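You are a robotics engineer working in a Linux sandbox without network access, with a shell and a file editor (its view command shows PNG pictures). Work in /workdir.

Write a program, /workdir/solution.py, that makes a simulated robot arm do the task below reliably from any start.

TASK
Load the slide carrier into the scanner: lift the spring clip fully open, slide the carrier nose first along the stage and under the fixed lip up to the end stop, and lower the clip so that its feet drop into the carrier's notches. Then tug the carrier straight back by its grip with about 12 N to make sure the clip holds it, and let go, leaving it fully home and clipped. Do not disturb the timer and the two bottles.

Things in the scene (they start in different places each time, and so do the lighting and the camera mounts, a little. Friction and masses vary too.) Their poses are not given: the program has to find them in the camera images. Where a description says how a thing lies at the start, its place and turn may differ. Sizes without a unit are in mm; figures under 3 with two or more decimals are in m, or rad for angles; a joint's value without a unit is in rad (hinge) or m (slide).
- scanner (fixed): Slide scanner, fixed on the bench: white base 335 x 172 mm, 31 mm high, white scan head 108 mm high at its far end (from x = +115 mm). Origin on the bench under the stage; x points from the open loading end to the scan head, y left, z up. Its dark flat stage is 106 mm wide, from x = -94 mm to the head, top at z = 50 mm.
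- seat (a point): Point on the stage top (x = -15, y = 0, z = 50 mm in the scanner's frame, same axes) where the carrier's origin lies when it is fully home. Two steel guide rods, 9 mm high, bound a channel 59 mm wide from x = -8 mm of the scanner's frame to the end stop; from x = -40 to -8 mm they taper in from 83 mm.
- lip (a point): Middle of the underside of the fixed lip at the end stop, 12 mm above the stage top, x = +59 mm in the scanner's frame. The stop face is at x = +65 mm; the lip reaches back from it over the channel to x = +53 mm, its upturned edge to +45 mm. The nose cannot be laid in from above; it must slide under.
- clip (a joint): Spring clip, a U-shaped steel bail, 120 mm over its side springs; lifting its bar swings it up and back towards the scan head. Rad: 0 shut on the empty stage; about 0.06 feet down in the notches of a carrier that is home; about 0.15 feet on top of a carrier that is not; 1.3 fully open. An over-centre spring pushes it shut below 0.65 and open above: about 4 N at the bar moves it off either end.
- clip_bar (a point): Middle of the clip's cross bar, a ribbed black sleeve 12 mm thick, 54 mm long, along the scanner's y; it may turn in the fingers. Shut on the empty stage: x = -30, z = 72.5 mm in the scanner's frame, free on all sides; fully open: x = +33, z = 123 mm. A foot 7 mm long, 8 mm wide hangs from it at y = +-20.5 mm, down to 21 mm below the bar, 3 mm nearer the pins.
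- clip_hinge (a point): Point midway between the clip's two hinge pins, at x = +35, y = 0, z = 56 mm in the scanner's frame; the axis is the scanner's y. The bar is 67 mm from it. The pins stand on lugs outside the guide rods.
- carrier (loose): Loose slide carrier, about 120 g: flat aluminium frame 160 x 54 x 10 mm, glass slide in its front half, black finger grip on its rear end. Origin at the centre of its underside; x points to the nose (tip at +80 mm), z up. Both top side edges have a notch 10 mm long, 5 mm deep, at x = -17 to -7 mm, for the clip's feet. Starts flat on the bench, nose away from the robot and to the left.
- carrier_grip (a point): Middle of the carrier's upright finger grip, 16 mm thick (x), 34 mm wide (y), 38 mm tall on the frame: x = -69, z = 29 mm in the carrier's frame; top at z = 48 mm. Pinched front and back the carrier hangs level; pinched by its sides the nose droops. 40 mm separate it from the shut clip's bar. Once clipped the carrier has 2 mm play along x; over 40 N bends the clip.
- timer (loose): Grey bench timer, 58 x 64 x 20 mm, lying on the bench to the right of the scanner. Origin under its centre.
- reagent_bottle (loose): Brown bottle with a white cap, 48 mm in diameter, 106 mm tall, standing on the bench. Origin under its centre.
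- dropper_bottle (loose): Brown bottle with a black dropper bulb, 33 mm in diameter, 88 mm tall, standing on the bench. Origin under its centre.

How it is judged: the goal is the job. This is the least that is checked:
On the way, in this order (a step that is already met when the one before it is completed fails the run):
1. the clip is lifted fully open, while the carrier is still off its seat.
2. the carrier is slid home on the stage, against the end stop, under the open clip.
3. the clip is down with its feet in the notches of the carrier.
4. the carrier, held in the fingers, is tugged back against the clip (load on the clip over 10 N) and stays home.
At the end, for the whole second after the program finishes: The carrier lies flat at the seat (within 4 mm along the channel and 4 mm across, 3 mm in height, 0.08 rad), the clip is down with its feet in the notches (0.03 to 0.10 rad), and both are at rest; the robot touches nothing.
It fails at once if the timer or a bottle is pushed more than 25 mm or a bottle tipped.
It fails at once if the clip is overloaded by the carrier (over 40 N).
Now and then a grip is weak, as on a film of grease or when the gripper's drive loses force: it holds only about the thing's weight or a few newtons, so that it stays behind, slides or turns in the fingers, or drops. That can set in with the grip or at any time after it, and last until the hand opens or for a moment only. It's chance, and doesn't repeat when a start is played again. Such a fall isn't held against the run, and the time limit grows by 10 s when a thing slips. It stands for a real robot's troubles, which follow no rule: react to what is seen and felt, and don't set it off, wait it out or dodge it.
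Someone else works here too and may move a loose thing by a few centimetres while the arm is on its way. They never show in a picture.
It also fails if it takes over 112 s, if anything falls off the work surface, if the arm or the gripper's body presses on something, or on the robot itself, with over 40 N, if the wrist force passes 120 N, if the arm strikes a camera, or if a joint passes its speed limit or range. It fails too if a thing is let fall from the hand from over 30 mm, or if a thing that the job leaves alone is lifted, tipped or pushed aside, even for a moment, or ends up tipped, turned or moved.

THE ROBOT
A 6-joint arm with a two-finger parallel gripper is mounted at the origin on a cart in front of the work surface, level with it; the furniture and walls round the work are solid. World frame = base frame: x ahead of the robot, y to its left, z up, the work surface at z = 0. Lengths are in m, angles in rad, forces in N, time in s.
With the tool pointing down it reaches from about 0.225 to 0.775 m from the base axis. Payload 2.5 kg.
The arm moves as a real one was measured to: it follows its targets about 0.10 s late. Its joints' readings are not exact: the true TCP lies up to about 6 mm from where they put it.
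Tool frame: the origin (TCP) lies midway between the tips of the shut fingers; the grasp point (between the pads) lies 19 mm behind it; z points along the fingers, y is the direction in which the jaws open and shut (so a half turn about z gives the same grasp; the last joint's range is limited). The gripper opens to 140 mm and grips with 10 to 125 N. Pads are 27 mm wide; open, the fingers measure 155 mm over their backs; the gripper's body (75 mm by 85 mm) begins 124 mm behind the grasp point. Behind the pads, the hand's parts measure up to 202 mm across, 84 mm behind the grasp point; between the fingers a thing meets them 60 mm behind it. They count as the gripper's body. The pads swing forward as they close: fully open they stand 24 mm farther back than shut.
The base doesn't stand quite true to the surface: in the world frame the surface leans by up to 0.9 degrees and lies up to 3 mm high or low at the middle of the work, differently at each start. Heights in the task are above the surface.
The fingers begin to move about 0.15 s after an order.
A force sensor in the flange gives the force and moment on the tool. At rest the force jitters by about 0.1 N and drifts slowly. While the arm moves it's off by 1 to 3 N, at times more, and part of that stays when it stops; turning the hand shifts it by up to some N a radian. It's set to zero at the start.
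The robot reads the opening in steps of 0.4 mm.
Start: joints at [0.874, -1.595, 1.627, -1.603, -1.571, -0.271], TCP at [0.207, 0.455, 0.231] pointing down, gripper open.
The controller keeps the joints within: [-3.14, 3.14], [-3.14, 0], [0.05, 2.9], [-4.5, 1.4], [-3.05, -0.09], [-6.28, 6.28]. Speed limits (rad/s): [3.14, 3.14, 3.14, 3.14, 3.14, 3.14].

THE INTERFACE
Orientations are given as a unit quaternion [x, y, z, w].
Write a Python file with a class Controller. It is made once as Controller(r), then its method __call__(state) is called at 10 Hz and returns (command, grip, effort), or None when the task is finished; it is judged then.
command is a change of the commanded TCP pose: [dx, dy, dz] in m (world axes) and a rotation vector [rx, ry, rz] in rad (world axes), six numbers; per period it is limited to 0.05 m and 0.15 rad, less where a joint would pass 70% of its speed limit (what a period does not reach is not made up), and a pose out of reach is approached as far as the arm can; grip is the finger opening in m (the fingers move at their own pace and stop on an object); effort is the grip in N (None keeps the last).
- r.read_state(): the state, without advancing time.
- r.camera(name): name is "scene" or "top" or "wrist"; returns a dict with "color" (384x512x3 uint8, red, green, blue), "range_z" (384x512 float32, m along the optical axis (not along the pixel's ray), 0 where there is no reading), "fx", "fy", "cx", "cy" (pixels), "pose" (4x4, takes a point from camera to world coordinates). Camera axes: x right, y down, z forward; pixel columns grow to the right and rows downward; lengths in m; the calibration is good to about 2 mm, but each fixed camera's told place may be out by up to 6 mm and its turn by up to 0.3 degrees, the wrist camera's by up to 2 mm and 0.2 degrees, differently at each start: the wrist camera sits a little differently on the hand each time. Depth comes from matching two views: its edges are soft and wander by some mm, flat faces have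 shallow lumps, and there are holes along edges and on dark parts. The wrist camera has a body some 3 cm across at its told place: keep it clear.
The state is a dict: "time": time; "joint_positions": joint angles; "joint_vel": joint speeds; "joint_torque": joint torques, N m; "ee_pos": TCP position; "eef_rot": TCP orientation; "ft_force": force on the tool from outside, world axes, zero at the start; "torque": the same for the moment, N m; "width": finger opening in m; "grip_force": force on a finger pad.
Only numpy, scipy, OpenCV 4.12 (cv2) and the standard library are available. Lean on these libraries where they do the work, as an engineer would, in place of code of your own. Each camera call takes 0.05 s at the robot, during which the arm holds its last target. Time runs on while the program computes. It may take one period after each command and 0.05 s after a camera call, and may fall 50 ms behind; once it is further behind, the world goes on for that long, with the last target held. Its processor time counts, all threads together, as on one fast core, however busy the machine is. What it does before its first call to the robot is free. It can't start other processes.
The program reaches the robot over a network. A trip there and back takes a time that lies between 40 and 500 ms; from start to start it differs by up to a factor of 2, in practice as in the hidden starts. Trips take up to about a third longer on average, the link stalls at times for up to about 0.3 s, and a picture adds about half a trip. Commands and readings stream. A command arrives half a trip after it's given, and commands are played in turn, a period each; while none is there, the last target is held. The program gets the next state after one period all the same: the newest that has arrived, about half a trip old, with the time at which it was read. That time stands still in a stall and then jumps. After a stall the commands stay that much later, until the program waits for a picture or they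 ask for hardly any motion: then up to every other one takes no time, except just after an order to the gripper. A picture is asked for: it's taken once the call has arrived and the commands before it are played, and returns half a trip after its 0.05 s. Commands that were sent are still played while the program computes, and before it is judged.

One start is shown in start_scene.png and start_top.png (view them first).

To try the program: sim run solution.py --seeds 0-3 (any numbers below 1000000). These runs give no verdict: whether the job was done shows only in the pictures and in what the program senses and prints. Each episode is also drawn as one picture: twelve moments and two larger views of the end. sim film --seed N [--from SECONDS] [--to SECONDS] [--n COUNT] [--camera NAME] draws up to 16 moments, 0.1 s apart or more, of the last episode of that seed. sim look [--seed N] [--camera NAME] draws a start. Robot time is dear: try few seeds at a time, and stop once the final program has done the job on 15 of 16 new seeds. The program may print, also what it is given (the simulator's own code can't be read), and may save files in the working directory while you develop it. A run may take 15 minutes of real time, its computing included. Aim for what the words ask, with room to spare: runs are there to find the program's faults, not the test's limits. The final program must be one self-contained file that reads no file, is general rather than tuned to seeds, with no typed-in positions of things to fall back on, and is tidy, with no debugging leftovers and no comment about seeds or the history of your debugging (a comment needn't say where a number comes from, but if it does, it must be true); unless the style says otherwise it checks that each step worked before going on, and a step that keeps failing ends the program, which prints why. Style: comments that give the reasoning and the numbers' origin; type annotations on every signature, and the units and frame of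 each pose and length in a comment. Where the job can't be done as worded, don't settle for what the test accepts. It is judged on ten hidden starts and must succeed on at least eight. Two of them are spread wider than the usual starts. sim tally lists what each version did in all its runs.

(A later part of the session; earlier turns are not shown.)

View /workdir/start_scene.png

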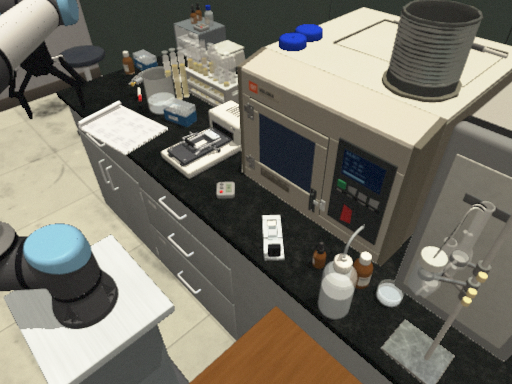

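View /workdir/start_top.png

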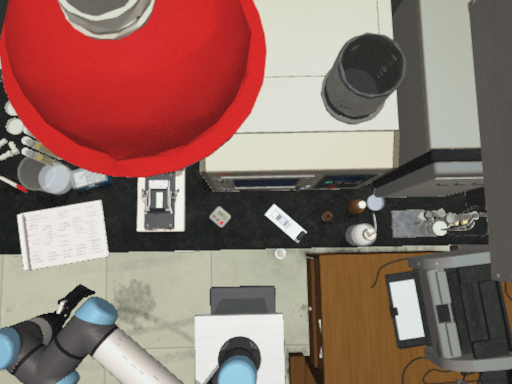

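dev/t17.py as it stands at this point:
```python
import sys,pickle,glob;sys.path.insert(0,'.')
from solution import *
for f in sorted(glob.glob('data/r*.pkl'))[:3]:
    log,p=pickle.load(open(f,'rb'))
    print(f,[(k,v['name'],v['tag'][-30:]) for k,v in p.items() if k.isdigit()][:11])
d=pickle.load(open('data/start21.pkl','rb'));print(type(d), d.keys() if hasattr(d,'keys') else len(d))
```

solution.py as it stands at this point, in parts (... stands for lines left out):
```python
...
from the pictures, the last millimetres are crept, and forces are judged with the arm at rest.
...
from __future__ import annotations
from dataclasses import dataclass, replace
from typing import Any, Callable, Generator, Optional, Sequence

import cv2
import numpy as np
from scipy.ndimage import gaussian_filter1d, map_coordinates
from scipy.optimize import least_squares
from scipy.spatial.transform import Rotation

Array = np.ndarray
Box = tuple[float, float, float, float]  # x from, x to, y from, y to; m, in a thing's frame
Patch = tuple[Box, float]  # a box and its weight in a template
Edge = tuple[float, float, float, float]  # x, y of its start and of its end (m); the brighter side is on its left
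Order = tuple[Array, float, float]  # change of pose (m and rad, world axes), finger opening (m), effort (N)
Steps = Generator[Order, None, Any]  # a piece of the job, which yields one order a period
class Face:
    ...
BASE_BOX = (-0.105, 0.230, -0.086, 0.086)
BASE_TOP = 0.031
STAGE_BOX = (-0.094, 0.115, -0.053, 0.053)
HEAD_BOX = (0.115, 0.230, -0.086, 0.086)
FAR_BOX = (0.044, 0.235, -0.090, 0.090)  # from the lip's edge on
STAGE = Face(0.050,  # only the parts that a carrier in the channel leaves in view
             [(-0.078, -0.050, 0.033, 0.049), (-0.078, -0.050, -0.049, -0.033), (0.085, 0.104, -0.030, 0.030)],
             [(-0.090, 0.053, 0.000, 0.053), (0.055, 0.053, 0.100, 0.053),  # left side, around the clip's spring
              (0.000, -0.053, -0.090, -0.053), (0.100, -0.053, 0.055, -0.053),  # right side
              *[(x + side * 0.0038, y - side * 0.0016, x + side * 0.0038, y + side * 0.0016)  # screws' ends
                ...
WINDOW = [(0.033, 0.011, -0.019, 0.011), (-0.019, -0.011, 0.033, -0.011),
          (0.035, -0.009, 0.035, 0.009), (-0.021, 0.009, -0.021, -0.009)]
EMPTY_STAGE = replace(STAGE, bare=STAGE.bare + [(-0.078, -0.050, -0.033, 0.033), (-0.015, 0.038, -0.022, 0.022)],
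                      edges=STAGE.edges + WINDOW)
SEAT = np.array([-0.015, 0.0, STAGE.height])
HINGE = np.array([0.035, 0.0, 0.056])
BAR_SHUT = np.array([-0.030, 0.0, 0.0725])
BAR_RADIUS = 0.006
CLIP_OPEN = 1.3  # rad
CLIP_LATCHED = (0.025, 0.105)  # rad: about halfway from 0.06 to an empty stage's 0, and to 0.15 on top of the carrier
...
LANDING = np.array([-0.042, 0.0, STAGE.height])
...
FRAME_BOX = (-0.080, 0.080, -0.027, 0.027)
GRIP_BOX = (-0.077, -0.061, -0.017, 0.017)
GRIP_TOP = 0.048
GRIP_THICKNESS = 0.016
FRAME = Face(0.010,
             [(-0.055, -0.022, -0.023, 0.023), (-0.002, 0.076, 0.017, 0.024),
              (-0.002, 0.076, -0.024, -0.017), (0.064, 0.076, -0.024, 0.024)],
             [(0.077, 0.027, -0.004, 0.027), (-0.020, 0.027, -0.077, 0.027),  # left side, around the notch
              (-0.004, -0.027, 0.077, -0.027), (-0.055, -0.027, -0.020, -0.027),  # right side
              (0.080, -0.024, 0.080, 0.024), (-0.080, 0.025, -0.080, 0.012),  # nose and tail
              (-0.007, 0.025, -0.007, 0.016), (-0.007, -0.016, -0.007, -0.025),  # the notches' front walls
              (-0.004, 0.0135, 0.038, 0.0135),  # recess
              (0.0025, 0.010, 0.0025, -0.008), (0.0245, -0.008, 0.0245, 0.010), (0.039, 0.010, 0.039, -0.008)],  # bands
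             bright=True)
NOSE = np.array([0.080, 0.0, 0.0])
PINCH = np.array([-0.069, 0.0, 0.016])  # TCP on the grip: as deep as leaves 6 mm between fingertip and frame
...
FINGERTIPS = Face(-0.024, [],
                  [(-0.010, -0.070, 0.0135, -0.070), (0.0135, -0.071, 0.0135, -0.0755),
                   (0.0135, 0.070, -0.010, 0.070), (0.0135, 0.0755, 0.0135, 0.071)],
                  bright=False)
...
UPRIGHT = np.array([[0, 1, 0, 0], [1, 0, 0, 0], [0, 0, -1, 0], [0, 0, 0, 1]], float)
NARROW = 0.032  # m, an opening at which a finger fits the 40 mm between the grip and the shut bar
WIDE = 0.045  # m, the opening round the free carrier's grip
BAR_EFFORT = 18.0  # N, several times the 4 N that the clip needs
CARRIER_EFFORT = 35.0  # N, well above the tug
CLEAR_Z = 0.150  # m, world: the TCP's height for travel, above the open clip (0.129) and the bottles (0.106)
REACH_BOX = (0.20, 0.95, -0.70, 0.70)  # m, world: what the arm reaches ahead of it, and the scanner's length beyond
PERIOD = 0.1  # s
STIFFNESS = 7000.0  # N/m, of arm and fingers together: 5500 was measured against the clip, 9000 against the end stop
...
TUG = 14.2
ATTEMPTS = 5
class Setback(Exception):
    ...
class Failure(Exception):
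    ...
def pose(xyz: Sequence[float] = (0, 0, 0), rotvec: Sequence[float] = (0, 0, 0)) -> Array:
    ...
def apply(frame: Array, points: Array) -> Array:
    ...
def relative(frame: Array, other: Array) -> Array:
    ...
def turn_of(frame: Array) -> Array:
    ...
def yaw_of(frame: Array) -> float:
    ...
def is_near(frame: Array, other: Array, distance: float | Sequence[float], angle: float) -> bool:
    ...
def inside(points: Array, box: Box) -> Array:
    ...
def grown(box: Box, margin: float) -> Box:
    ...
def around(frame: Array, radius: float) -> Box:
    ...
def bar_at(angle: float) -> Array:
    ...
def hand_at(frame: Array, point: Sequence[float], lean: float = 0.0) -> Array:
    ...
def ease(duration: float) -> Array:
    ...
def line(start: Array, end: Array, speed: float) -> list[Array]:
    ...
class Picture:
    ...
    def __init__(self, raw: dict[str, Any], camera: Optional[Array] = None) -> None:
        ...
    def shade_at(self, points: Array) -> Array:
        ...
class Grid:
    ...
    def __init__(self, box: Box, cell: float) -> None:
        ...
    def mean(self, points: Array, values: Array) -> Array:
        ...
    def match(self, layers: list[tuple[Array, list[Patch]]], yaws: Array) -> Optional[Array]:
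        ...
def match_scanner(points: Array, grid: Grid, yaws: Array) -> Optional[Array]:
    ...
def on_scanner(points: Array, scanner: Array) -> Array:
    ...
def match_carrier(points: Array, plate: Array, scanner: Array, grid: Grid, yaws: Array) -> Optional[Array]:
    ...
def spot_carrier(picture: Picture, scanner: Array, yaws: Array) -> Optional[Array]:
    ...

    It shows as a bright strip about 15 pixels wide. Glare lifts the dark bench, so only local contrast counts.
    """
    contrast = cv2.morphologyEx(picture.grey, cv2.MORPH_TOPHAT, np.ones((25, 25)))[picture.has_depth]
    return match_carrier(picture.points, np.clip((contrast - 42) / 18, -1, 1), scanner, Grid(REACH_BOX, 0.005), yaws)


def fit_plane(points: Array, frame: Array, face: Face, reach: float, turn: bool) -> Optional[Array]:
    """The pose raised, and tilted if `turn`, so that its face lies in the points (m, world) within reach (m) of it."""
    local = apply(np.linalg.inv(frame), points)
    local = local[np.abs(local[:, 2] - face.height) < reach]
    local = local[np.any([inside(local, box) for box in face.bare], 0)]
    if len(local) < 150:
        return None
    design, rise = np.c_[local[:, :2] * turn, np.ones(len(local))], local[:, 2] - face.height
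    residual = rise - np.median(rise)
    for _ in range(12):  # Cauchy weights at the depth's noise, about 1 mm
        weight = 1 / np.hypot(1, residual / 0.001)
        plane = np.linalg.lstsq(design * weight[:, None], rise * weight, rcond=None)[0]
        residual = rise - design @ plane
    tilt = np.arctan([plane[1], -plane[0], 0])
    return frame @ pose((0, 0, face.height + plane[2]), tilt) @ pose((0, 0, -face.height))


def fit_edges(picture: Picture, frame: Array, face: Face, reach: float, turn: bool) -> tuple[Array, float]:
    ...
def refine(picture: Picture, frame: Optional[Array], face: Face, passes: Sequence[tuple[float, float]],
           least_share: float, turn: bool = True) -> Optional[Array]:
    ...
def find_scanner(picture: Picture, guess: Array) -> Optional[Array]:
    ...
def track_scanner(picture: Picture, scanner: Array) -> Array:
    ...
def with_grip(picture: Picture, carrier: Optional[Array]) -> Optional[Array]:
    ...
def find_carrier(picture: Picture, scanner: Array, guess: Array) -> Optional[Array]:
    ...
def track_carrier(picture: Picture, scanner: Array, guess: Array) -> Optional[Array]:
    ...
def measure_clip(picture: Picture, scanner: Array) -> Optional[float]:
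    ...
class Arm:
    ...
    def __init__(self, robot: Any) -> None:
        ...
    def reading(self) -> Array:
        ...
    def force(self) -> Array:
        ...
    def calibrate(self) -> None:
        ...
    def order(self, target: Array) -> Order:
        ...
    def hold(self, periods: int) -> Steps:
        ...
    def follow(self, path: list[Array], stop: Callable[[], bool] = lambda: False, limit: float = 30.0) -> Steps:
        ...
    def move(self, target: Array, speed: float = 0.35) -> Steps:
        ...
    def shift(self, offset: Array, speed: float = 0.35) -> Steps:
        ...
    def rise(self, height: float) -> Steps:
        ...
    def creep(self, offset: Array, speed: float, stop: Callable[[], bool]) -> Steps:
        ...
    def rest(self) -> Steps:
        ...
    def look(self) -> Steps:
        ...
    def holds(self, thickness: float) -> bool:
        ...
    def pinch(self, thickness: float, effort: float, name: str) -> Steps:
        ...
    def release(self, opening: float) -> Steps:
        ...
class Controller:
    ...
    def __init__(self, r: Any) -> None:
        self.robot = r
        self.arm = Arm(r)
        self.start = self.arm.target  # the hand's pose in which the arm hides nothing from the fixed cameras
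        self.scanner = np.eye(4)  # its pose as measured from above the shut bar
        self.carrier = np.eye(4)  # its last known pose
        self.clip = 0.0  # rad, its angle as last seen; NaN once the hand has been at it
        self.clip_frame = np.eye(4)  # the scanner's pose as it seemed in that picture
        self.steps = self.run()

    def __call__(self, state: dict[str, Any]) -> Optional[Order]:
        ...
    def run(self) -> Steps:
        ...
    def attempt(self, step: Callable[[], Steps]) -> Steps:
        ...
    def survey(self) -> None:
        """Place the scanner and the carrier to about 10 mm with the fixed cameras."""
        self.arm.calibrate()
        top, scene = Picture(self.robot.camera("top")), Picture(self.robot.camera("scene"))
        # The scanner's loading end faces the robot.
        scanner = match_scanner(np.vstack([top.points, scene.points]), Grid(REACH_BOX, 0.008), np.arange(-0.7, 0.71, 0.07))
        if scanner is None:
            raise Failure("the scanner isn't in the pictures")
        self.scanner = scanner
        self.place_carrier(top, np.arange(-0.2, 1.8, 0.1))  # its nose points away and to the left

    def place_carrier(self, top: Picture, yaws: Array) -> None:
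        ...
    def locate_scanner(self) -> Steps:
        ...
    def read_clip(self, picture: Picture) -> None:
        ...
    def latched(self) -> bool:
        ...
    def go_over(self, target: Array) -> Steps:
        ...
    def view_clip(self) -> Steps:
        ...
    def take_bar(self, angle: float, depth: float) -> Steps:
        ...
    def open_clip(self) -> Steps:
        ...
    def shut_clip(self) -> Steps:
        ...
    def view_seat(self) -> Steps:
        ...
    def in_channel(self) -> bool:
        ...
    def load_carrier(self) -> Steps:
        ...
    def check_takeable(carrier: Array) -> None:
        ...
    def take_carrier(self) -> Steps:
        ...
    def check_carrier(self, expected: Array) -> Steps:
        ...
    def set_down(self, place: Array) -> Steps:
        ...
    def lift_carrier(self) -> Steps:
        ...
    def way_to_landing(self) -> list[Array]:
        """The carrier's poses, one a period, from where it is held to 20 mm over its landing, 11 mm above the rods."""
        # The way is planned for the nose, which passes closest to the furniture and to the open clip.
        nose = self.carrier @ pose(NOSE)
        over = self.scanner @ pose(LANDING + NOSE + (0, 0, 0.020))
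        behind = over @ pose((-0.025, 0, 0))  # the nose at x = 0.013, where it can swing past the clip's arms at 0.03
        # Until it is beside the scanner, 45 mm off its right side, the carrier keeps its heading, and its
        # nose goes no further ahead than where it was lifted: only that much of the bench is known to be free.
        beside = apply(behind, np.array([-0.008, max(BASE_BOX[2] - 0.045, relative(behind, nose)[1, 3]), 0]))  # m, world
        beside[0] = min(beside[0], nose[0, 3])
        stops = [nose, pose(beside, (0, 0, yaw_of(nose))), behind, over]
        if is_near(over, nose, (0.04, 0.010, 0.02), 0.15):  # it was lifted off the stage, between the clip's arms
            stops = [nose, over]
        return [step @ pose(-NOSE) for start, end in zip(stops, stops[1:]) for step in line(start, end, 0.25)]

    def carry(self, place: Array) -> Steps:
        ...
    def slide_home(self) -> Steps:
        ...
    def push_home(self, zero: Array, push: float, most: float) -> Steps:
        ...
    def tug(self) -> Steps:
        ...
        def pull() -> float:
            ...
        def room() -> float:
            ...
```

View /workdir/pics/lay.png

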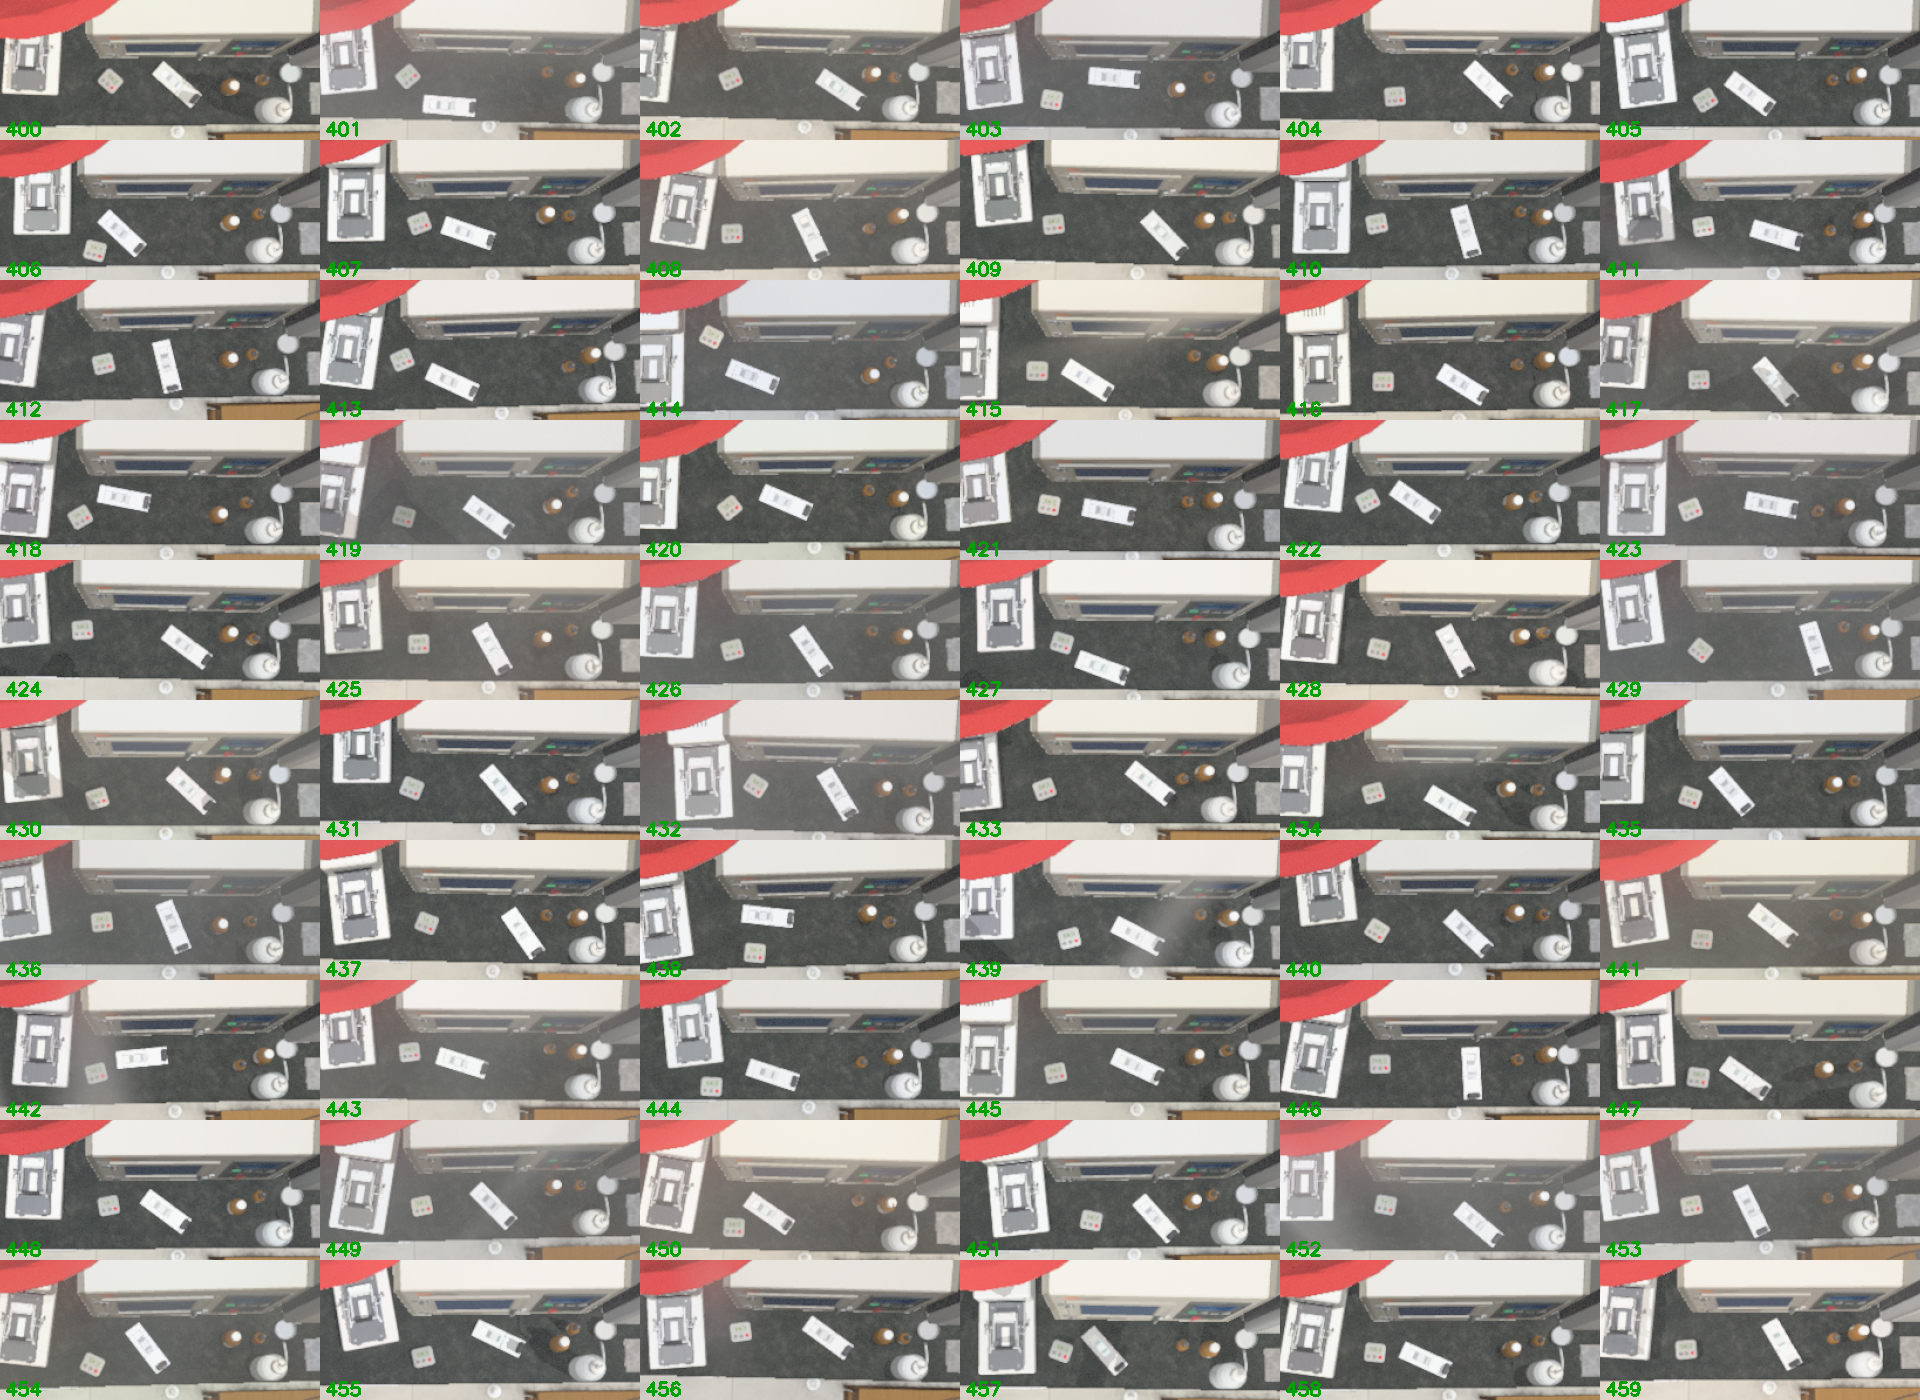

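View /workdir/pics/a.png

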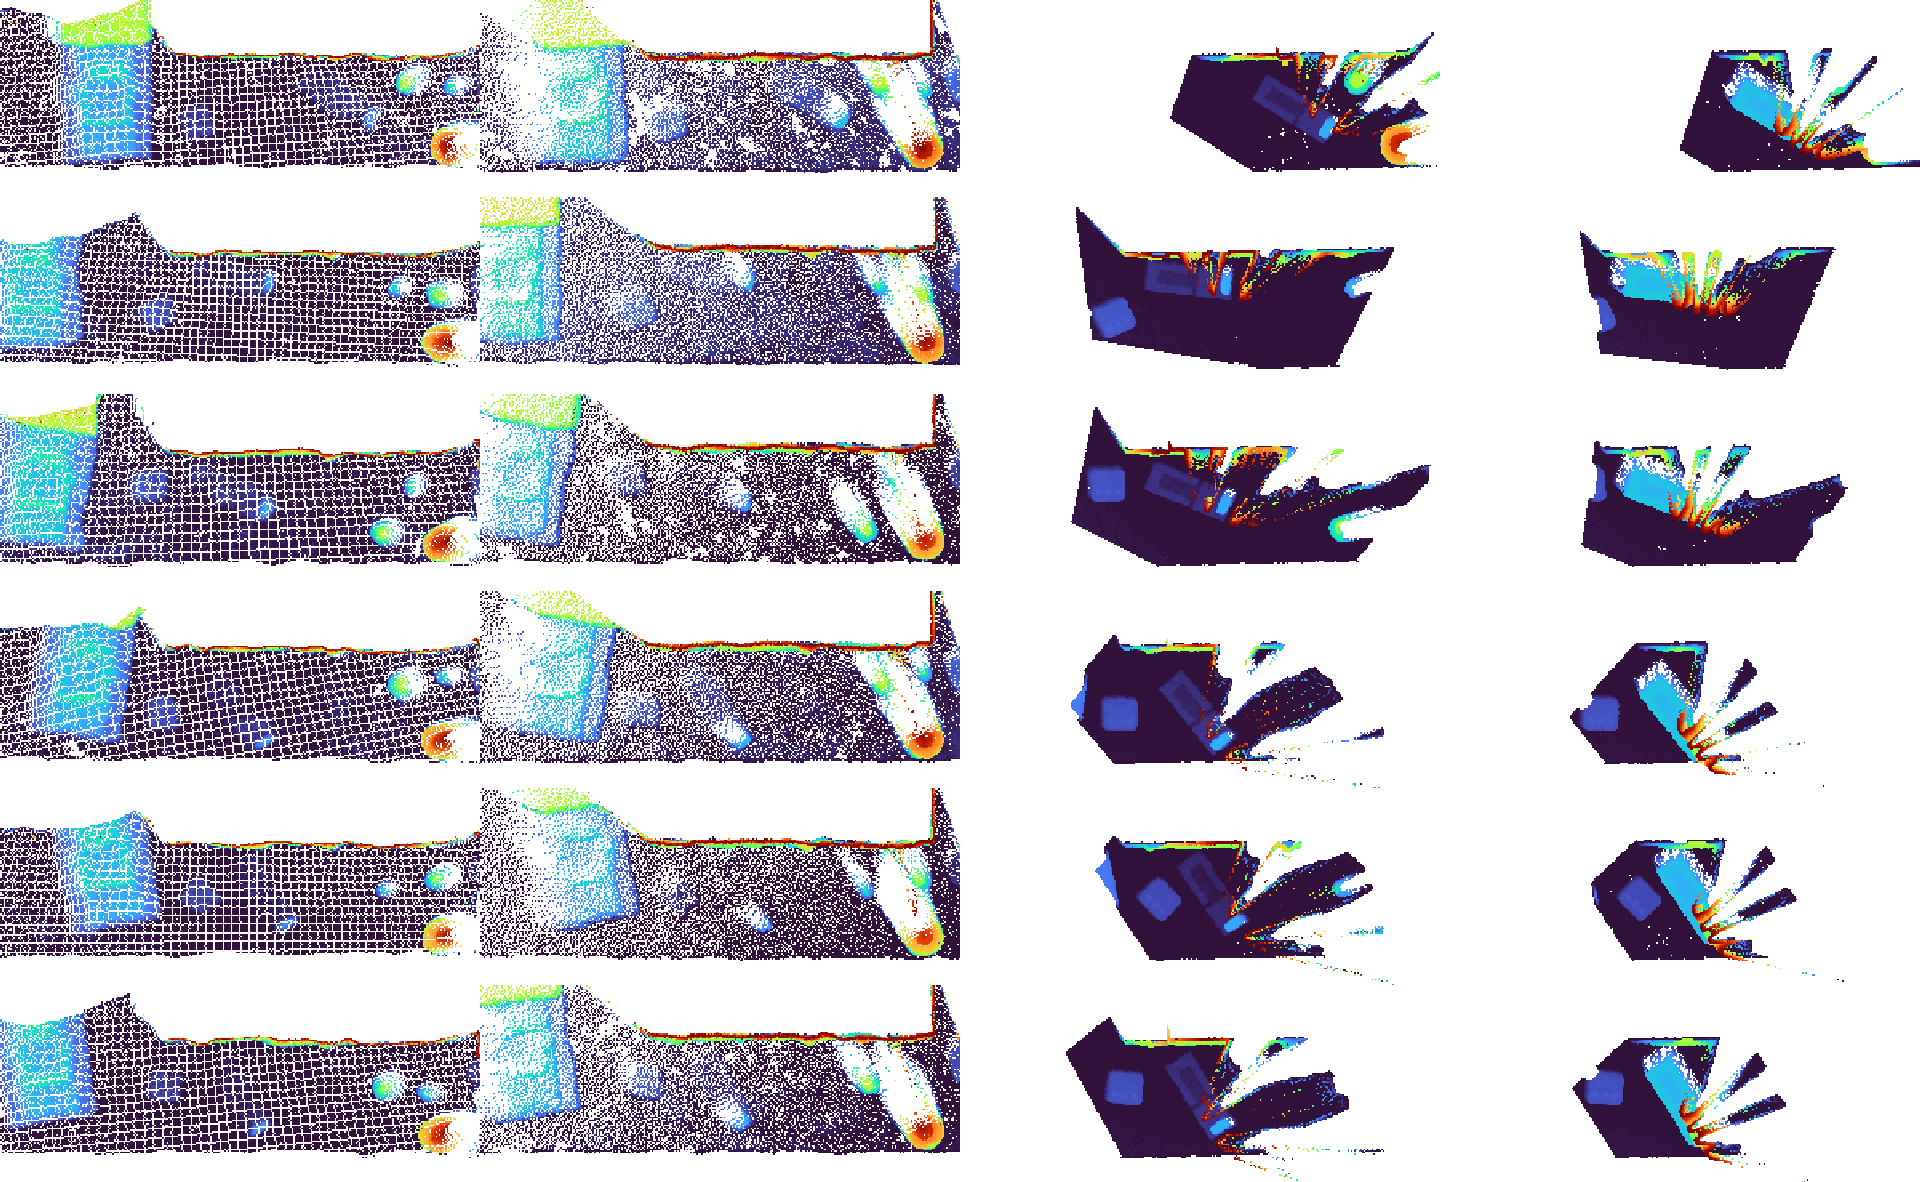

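```bash
cd /workdir && python3 - <<'E'
s=open('solution.py').read()
def rep(a,b):
    global s
    assert s.count(a)==1,a
    s=s.replace(a,b)
rep("from scipy.spatial.transform import Rotation","from scipy.spatial import KDTree\nfrom scipy.spatial.transform import Rotation")
rep('''def fit_plane(points''','''def spot_obstacles(points: Array, scanner: Array, carrier: Array) -> Array:
    """Those of the fixed cameras' points (m, world) that lie on free-standing things of a bottle's height."""
    points = points[inside(points, REACH_BOX)]
    height = points[:, 2]
    furniture = KDTree(points[(height > 0.14) & (height < 0.20), :2])  # what goes on up can't be flown over
    points = points[(height > 0.045) & (height < 0.12)]  # from twice the timer's height to over the bottles' 0.106
    # The margins (m) cover the rough poses and the soft edges of the depth.
    known = (inside(apply(np.linalg.inv(scanner), points), grown(BASE_BOX, 0.020))
             | inside(apply(np.linalg.inv(carrier), points), grown(GRIP_BOX, 0.020)))
    points = points[~known]
    return points[np.isinf(furniture.query(points[:, :2], distance_upper_bound=0.020)[0])]


def fit_plane(points''')
rep('''        self.clip = 0.0  # rad, its angle as last''','''        self.obstacles = np.empty((0, 3))  # m, world: points on the bottles and the like
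        self.clip = 0.0  # rad, its angle as last''')
rep('''"""Place the scanner and the carrier to about 10 mm with the fixed cameras."""''','''"""Place the scanner, the carrier and what stands about to about 10 mm with the fixed cameras."""''')
rep('''        # The scanner's loading end faces the robot.
        scanner = match_scanner(np.vstack([top.points, scene.points]), Grid''','''        points = np.vstack([top.points, scene.points])  # m, world
        # The scanner's loading end faces the robot.
        scanner = match_scanner(points, Grid''')
rep('''  # its nose points away and to the left
''','''  # its nose points away and to the left
        self.obstacles = spot_obstacles(points, scanner, self.carrier)
''')
rep('''        stops = [nose, pose(beside, (0, 0, yaw_of(nose))), behind, over]
        if is_near(over, nose, (0.04, 0.010, 0.02), 0.15):  # it was lifted off the stage, between the clip's arms
            stops = [nose, over]
        return [step @ pose(-NOSE) for start, end in zip(stops, stops[1:]) for step in line(start, end, 0.25)]
''','''        beside = pose(beside, (0, 0, yaw_of(nose)))

        def through(*stops: Array) -> list[Array]:
            """The carrier's poses as its nose goes from where it is through some poses."""
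            return [step @ pose(-NOSE) for start, end in zip((nose, *stops), stops) for step in line(start, end, 0.25)]

        if is_near(over, nose, (0.04, 0.010, 0.02), 0.15):  # it was lifted off the stage, between the clip's arms
            return through(over)
        # The low way is the better one, since a carrier that slips out then falls least.
        low = through(beside, behind, over)
        if not any(self.crowded(step) for step in low):
            return low
        # The high way passes over the bottles. It comes down 30 mm further back, clear of the open clip's feet.
        high = [pose((0, 0, CLEAR_Z - PINCH[2] - stop[2, 3])) @ stop for stop in (nose, beside, behind @ pose((-0.030, 0, 0)))]
        return through(*high, behind, over)

    def crowded(self, carrier: Array) -> bool:
        """Whether an obstacle stands within 30 mm of a carrier at this pose: room for the fingers and the survey's error."""
        near = inside(apply(np.linalg.inv(carrier), self.obstacles), grown(FRAME_BOX, 0.030))
        return bool(near.sum() > 5)  # more than a few stray points
''')
open('solution.py','w').write(s)
E
cat > dev/t19.py <<'E'
import sys,pickle,glob,time;sys.path.insert(0,'.')
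from solution import *
for f in sorted(glob.glob('data/*.pkl')):
    d=pickle.load(open(f,'rb'))
    if f.startswith('data/r'): d=dict(top=d[1]['1'],scene=d[1]['2'])
    elif not f.startswith('data/start'): continue
    c=Controller.__new__(Controller)
    top,sc=Picture(d['top']),Picture(d['scene']);P=np.vstack([top.points,sc.points])
    c.scanner=match_scanner(P,Grid(REACH_BOX,0.008),np.arange(-0.7,0.71,0.07));c.place_carrier(top,np.arange(-0.2,1.8,0.1))
    t=time.process_time();c.obstacles=spot_obstacles(P,c.scanner,c.carrier);t1=time.process_time()
    c.carrier=pose((-.012,0,.045))@c.carrier
    w=c.way_to_landing();t2=time.process_time()
    o=c.obstacles;o=o[(o[:,0]>.38)&(o[:,0]<.62)&(o[:,1]>-.42)&(o[:,1]<c.scanner[1,3])]
    cl=[];
    from scipy.cluster.hierarchy import fclusterdata
    L=fclusterdata(o[:,:2],0.012,'distance')
    print(f[5:],len(c.obstacles),'HIGH' if max(x[2,3] for x in w)>.1 else 'low','%.0f %.0f ms'%(1e3*(t1-t),1e3*(t2-t1)),[(int((L==l).sum()),*o[L==l,:2].mean(0).round(2).tolist()) for l in set(L) if (L==l).sum()>3])
E
OMP_NUM_THREADS=1 python3 dev/t19.py; awk 'length>125' solution.py | wc -l
```

```text
r498_215.pkl 2369 low 19 4 ms [(7, 0.46, -0.37), (340, 0.54, -0.35)]
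r498_249.pkl 2394 low 21 4 ms [(30, 0.53, -0.41), (4, 0.54, -0.39), (4, 0.55, -0.37), (148, 0.51, -0.32), (13, 0.46, -0.37)]
r520_340.pkl 2019 low 19 4 ms [(9, 0.54, -0.42), (160, 0.53, -0.35)]
r524_231.pkl 2509 low 19 4 ms [(62, 0.51, -0.33), (140, 0.54, -0.41), (5, 0.53, -0.38)]
r524_326.pkl 2435 low 18 4 ms [(475, 0.44, -0.32), (4, 0.47, -0.38), (90, 0.53, -0.37)]
r528_235.pkl 2303 low 20 4 ms [(95, 0.54, -0.33), (8, 0.51, -0.38)]
r528_246.pkl 1943 low 18 3 ms [(433, 0.52, -0.35)]
r531_310.pkl 2842 low 19 4 ms [(64, 0.55, -0.41), (112, 0.5, -0.35)]
r546_201.pkl 1842 low 24 3 ms [(13, 0.42, -0.39), (62, 0.51, -0.32)]
r546_320.pkl 2558 low 20 4 ms [(437, 0.52, -0.29), (53, 0.54, -0.41)]
r547_313.pkl 2069 low 21 3 ms [(428, 0.51, -0.33), (7, 0.49, -0.39)]
r548_313.pkl 2249 low 26 4 ms [(418, 0.51, -0.33), (10, 0.5, -0.39)]
r565_279.pkl 2473 low 19 4 ms [(60, 0.52, -0.31)]
r565_305.pkl 2223 low 20 4 ms [(11, 0.43, -0.39), (67, 0.51, -0.33)]
r581_312.pkl 1909 low 19 4 ms [(447, 0.5, -0.32)]
r582_250.pkl 2490 low 29 6 ms [(74, 0.54, -0.41), (6, 0.55, -0.38), (456, 0.49, -0.32)]
r593_281.pkl 2398 low 22 5 ms [(459, 0.53, -0.35), (15, 0.46, -0.37)]
start0.pkl 1903 low 32 6 ms [(459, 0.51, -0.32)]
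start1.pkl 2669 low 35 7 ms [(492, 0.52, -0.29), (4, 0.56, -0.25), (28, 0.53, -0.41), (4, 0.47, -0.38)]
start2.pkl 2858 low 19 4 ms [(33, 0.55, -0.42), (128, 0.5, -0.35)]
start21.pkl 2244 low 22 5 ms [(265, 0.51, -0.36)]
start22.pkl 2473 low 21 7 ms [(7, 0.54, -0.38), (460, 0.52, -0.34)]
start23.pkl 2483 low 19 4 ms [(401, 0.52, -0.35)]
start24.pkl 2114 low 20 4 ms [(381, 0.51, -0.31), (83, 0.55, -0.39)]
start25.pkl 2809 low 23 5 ms [(434, 0.53, -0.31)]
start26.pkl 2309 low 21 4 ms [(4, 0.45, -0.38), (425, 0.5, -0.3), (57, 0.52, -0.41)]
start27.pkl 2517 low 21 6 ms [(71, 0.51, -0.36), (4, 0.55, -0.38), (114, 0.54, -0.41)]
start28.pkl 1873 low 21 5 ms [(155, 0.51, -0.33), (87, 0.52, -0.38), (5, 0.47, -0.37)]
start29.pkl 2633 low 21 4 ms [(481, 0.51, -0.35)]
start3.pkl 2233 low 20 4 ms [(417, 0.51, -0.33)]
start30.pkl 2165 low 20 4 ms [(22, 0.5, -0.41), (152, 0.53, -0.35)]
start31.pkl 2506 low 20 4 ms [(359, 0.54, -0.35)]
start32.pkl 2385 low 19 4 ms [(75, 0.51, -0.33), (64, 0.54, -0.41)]
start33.pkl 2562 low 26 4 ms [(104, 0.48, -0.32), (12, 0.54, -0.42)]
start34.pkl 2220 low 31 5 ms [(100, 0.53, -0.36)]
start35.pkl 2430 low 20 4 ms [(67, 0.54, -0.32), (20, 0.53, -0.42)]
start36.pkl 2225 low 24 5 ms [(57, 0.53, -0.41), (161, 0.54, -0.32)]
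start37.pkl 1945 low 20 3 ms [(4, 0.57, -0.37), (4, 0.54, -0.42), (18, 0.51, -0.38), (188, 0.51, -0.33), (8, 0.46, -0.38)]
start38.pkl 2001 low 18 3 ms [(113, 0.52, -0.35), (237, 0.54, -0.41)]
start39.pkl 2437 low 19 4 ms [(38, 0.53, -0.42), (4, 0.56, -0.35), (518, 0.52, -0.33)]
start4.pkl 1956 low 17 3 ms [(441, 0.52, -0.35)]
start40.pkl 1833 low 18 3 ms [(70, 0.51, -0.32), (9, 0.54, -0.37), (5, 0.41, -0.39)]
start5.pkl 2577 low 18 5 ms [(56, 0.51, -0.33), (176, 0.52, -0.41), (16, 0.43, -0.39)]
1
```

```bash
cd /workdir && python3 - <<'E'
s=open('solution.py').read()
a='''        high = [pose((0, 0, CLEAR_Z - PINCH[2] - stop[2, 3])) @ stop for stop in (nose, beside, behind @ pose((-0.030, 0, 0)))]
        return through(*high, behind, over)
'''
b='''        stops = (nose, beside, behind @ pose((-0.030, 0, 0)))
        return through(*[pose((0, 0, CLEAR_Z - PINCH[2] - stop[2, 3])) @ stop for stop in stops], behind, over)
'''
assert a in s
s=s.replace(a,b)
a='"""Place the scanner, the carrier and what stands about to about 10 mm with the fixed cameras."""'
assert a in s
s=s.replace(a,'"""Place the scanner, the carrier and the bottles to about 10 mm with the fixed cameras."""')
open('solution.py','w').write(s)
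E
sim run solution.py --seeds 307; sim tally | tail -1; sim film --seed 307 --camera scene --from 21 --to 28.5 --n 16
```

```text
seed 307: ran (62.9 s, 1.67 s of it while the program computed)
  peaks (forces smoothed over 0.04 s; joint_speed as a share of its limit): {'wrist_N': 15.72, 'joint_speed': 0.49}
  printed:
    Tugged with 15.0 N.
    Done: the carrier is home and clipped, and it held the tug.
seed 307 drawn, picture: /workdir/pics/film_88_307.png
1 run
version 16, solution.py as it stands: 1 runs, on seeds 307; peak wrist force 16 N, highest fall 0 mm, largest shift of a thing to be left alone 0 mm
picture: /workdir/pics/part_22_307.png
```

View /workdir/pics/part_22_307.png

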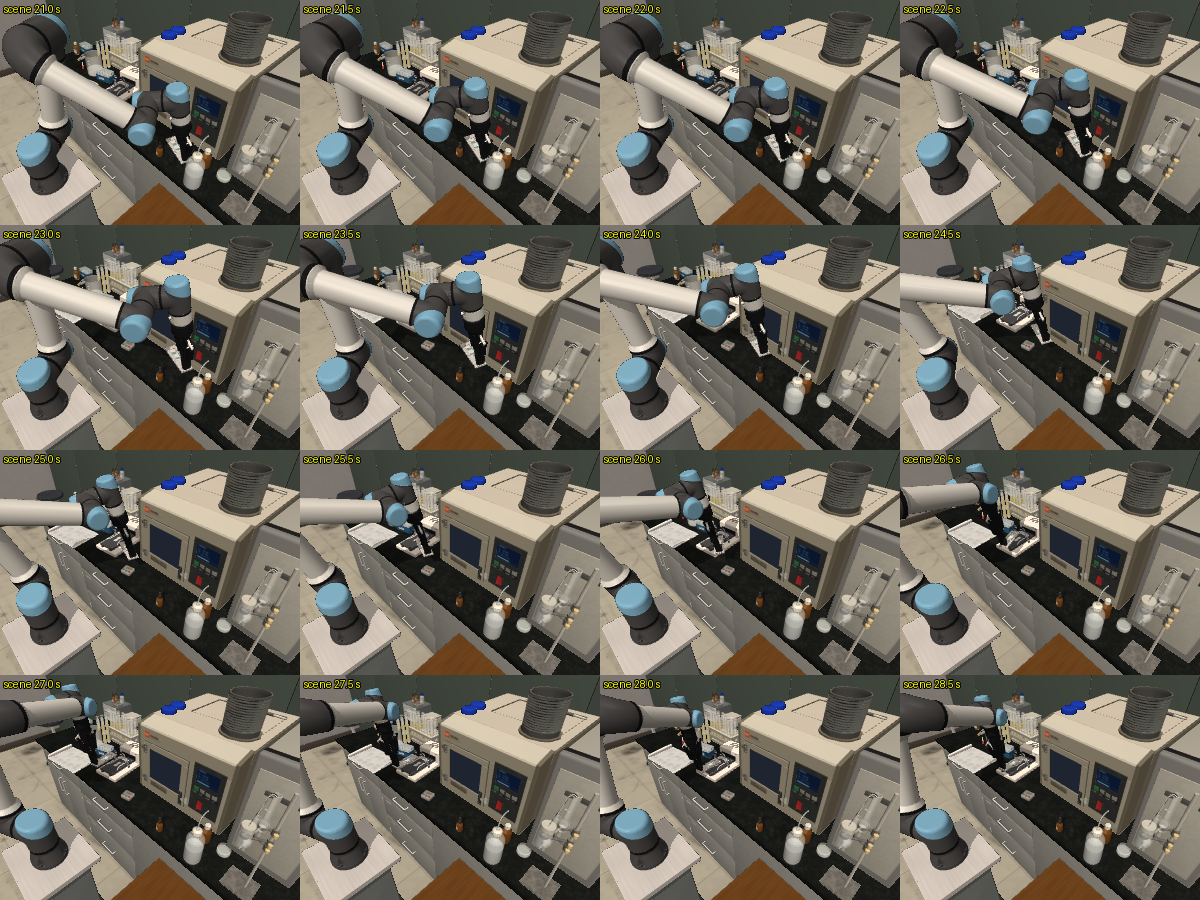

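```bash
cd /workdir && sim run solution.py --seeds 423-430; sim tally | tail -1
```

```text
seed 423: ran (61.48 s, 1.4 s of it while the program computed)
  peaks (forces smoothed over 0.04 s; joint_speed as a share of its limit): {'wrist_N': 23.27, 'joint_speed': 0.53}; upsets: ['carrier was moved 33 mm at 14.4 s']
  printed:
    Tugged with 14.7 N.
    Done: the carrier is home and clipped, and it held the tug.
seed 424: ran (59.08 s, 1.48 s of it while the program computed)
  peaks (forces smoothed over 0.04 s; joint_speed as a share of its limit): {'wrist_N': 20.02, 'joint_speed': 0.48}
  printed:
    Tugged with 15.1 N.
    Done: the carrier is home and clipped, and it held the tug.
seed 425: ran (58.96 s, 1.67 s of it while the program computed)
  peaks (forces smoothed over 0.04 s; joint_speed as a share of its limit): {'wrist_N': 19.63, 'joint_speed': 0.36}
  printed:
    Tugged with 14.7 N.
    Done: the carrier is home and clipped, and it held the tug.
seed 426: ran (61.67 s, 1.53 s of it while the program computed)
  peaks (forces smoothed over 0.04 s; joint_speed as a share of its limit): {'wrist_N': 20.0, 'joint_speed': 0.49}; upsets: ['carrier was moved 30 mm at 14.7 s']
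  printed:
    Tugged with 14.8 N.
    Done: the carrier is home and clipped, and it held the tug.
seed 427: ran (56.7 s, 1.91 s of it while the program computed)
  peaks (forces smoothed over 0.04 s; joint_speed as a share of its limit): {'wrist_N': 16.84, 'joint_speed': 0.5}; upsets: ['carrier was moved 23 mm at 13.8 s']
  printed:
    Tugged with 14.6 N.
    Done: the carrier is home and clipped, and it held the tug.
seed 428: ran (62.82 s, 1.95 s of it while the program computed)
  peaks (forces smoothed over 0.04 s; joint_speed as a share of its limit): {'wrist_N': 21.26, 'joint_speed': 0.5}
  printed:
    Tugged with 14.7 N.
    Done: the carrier is home and clipped, and it held the tug.
seed 429: ran (59.28 s, 2.17 s of it while the program computed)
  peaks (forces smoothed over 0.04 s; joint_speed as a share of its limit): {'wrist_N': 18.61, 'joint_speed': 0.31}
  printed:
    Tugged with 15.0 N.
    Done: the carrier is home and clipped, and it held the tug.
seed 430: ran (61.11 s, 1.96 s of it while the program computed)
  peaks (forces smoothed over 0.04 s; joint_speed as a share of its limit): {'wrist_N': 19.79, 'joint_speed': 0.48}; upsets: ['carrier was moved 17 mm at 15.4 s']
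  printed:
    Tugged with 14.8 N.
    Done: the carrier is home and clipped, and it held the tug.
seed 423 drawn, picture: /workdir/pics/film_96_423.png
seed 424 drawn, picture: /workdir/pics/film_96_424.png
seed 425 drawn, picture: /workdir/pics/film_96_425.png
seed 426 drawn, picture: /workdir/pics/film_96_426.png
seed 427 drawn, picture: /workdir/pics/film_96_427.png
seed 428 drawn, picture: /workdir/pics/film_96_428.png
seed 429 drawn, picture: /workdir/pics/film_96_429.png
seed 430 drawn, picture: /workdir/pics/film_96_430.png
8 run
version 16, solution.py as it stands: 9 runs, on seeds 307,423-430; peak wrist force 23 N, highest fall 0 mm, largest shift of a thing to be left alone 0 mm
```

```bash
cd /workdir && sim run solution.py --seeds 431-438; sim tally | tail -1; python3 - <<'E'
import cv2,glob,numpy as np
fs=[sorted(glob.glob(f'pics/film_*_{s}.png'))[-1] for s in range(423,439)]
t=[]
for f in fs:
    im=cv2.imread(f); c=cv2.resize(im[-450:,:600],(480,360),interpolation=cv2.INTER_AREA)
    cv2.putText(c,f[-7:-4],(5,350),0,0.9,(0,0,255),2); t.append(c)
cv2.imwrite('pics/ends.png',np.vstack([np.hstack(t[i:i+4]) for i in range(0,16,4)]))
E
```

View /workdir/pics/ends.png

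```text
seed 431: ran (70.86 s, 1.06 s of it while the program computed)
  peaks (forces smoothed over 0.04 s; joint_speed as a share of its limit): {'wrist_N': 20.77, 'joint_speed': 0.48}
  printed:
    56.2 s, tug: the grip gave way, after a tug of -2.1 N and a push home of 12.8 N.
    Tugged with 15.0 N.
    Done: the carrier is home and clipped, and it held the tug.
seed 432: ran (57.58 s, 1.68 s of it while the program computed)
  peaks (forces smoothed over 0.04 s; joint_speed as a share of its limit): {'wrist_N': 22.19, 'joint_speed': 0.45}
  printed:
    Tugged with 15.0 N.
    Done: the carrier is home and clipped, and it held the tug.
seed 433: ran (58.78 s, 1.24 s of it while the program computed)
  peaks (forces smoothed over 0.04 s; joint_speed as a share of its limit): {'wrist_N': 18.82, 'joint_speed': 0.5}
  printed:
    Tugged with 14.6 N.
    Done: the carrier is home and clipped, and it held the tug.
seed 434: ran (60.65 s, 1.28 s of it while the program computed)
  peaks (forces smoothed over 0.04 s; joint_speed as a share of its limit): {'wrist_N': 19.06, 'joint_speed': 0.48}
  printed:
    Tugged with 14.6 N.
    Done: the carrier is home and clipped, and it held the tug.
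seed 435: ran (60.44 s, 1.17 s of it while the program computed)
  peaks (forces smoothed over 0.04 s; joint_speed as a share of its limit): {'wrist_N': 20.18, 'joint_speed': 0.47}
  printed:
    Tugged with 14.6 N.
    Done: the carrier is home and clipped, and it held the tug.
seed 436: ran (69.09 s, 1.72 s of it while the program computed)
  peaks (forces smoothed over 0.04 s; joint_speed as a share of its limit): {'wrist_N': 21.27, 'joint_speed': 0.32}
  printed:
    21.2 s, load_carrier: the carrier slipped out of the fingers.
    Tugged with 15.1 N.
    Done: the carrier is home and clipped, and it held the tug.
seed 437: ran (61.18 s, 1.12 s of it while the program computed)
  peaks (forces smoothed over 0.04 s; joint_speed as a share of its limit): {'wrist_N': 20.83, 'joint_speed': 0.43}; upsets: ['carrier was moved 27 mm at 15.1 s']
  printed:
    Tugged with 14.9 N.
    Done: the carrier is home and clipped, and it held the tug.
seed 438: ran (57.47 s, 1.55 s of it while the program computed)
  peaks (forces smoothed over 0.04 s; joint_speed as a share of its limit): {'wrist_N': 19.3, 'joint_speed': 0.48}
  printed:
    Tugged with 14.9 N.
    Done: the carrier is home and clipped, and it held the tug.
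seed 431 drawn, picture: /workdir/pics/film_104_431.png
seed 432 drawn, picture: /workdir/pics/film_104_432.png
seed 433 drawn, picture: /workdir/pics/film_104_433.png
seed 434 drawn, picture: /workdir/pics/film_104_434.png
seed 435 drawn, picture: /workdir/pics/film_104_435.png
seed 436 drawn, picture: /workdir/pics/film_104_436.png
seed 437 drawn, picture: /workdir/pics/film_104_437.png
seed 438 drawn, picture: /workdir/pics/film_104_438.png
8 run
version 16, solution.py as it stands: 17 runs, on seeds 307,423-438; peak wrist force 23 N, highest fall 0 mm, largest shift of a thing to be left alone 0 mm
```

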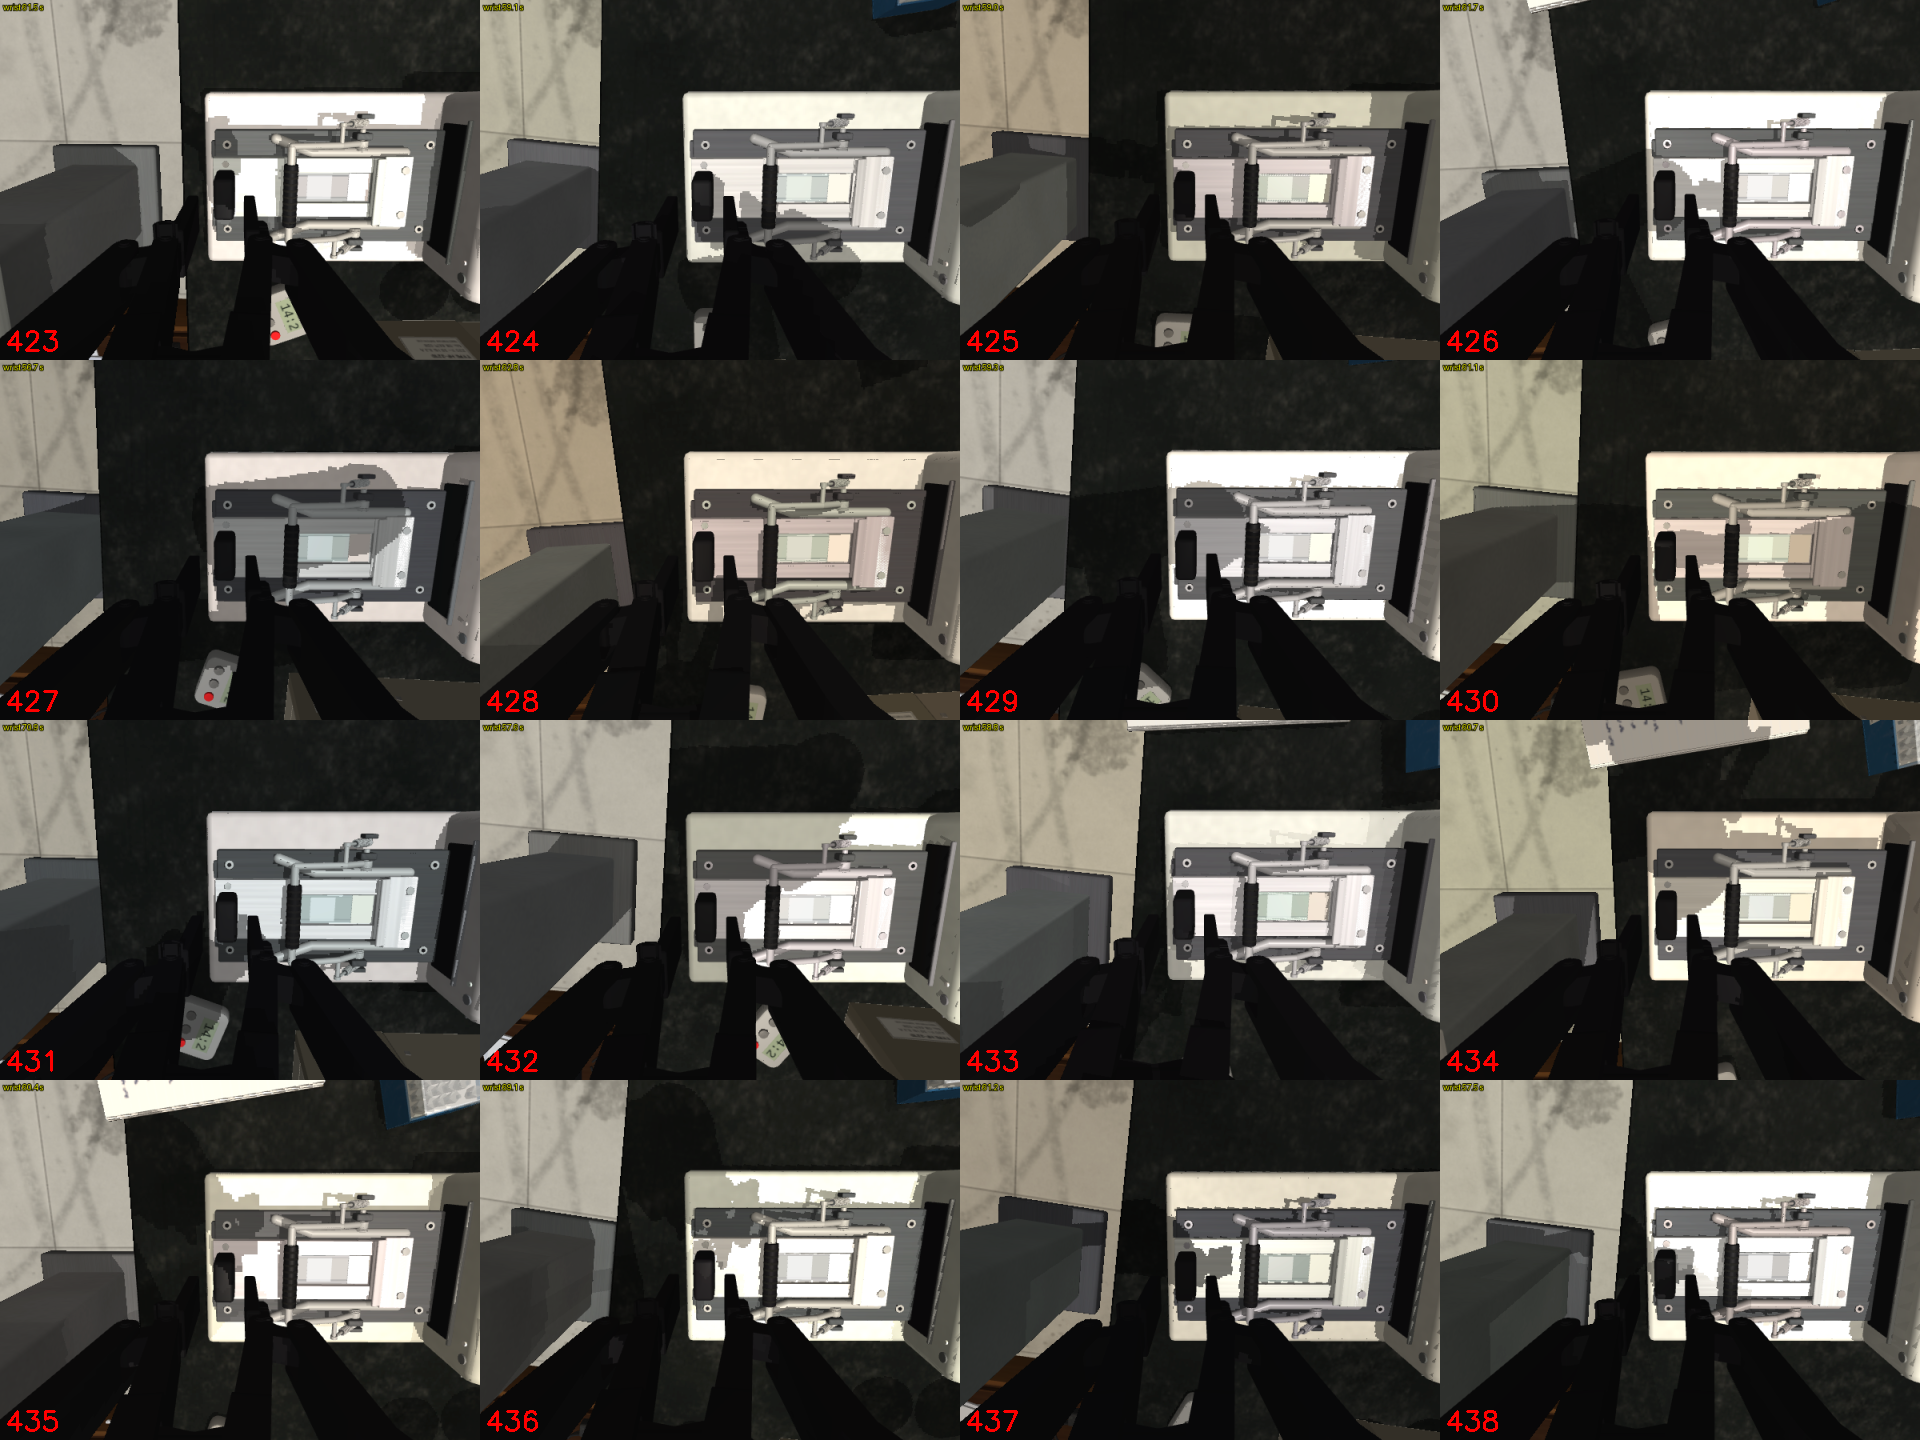

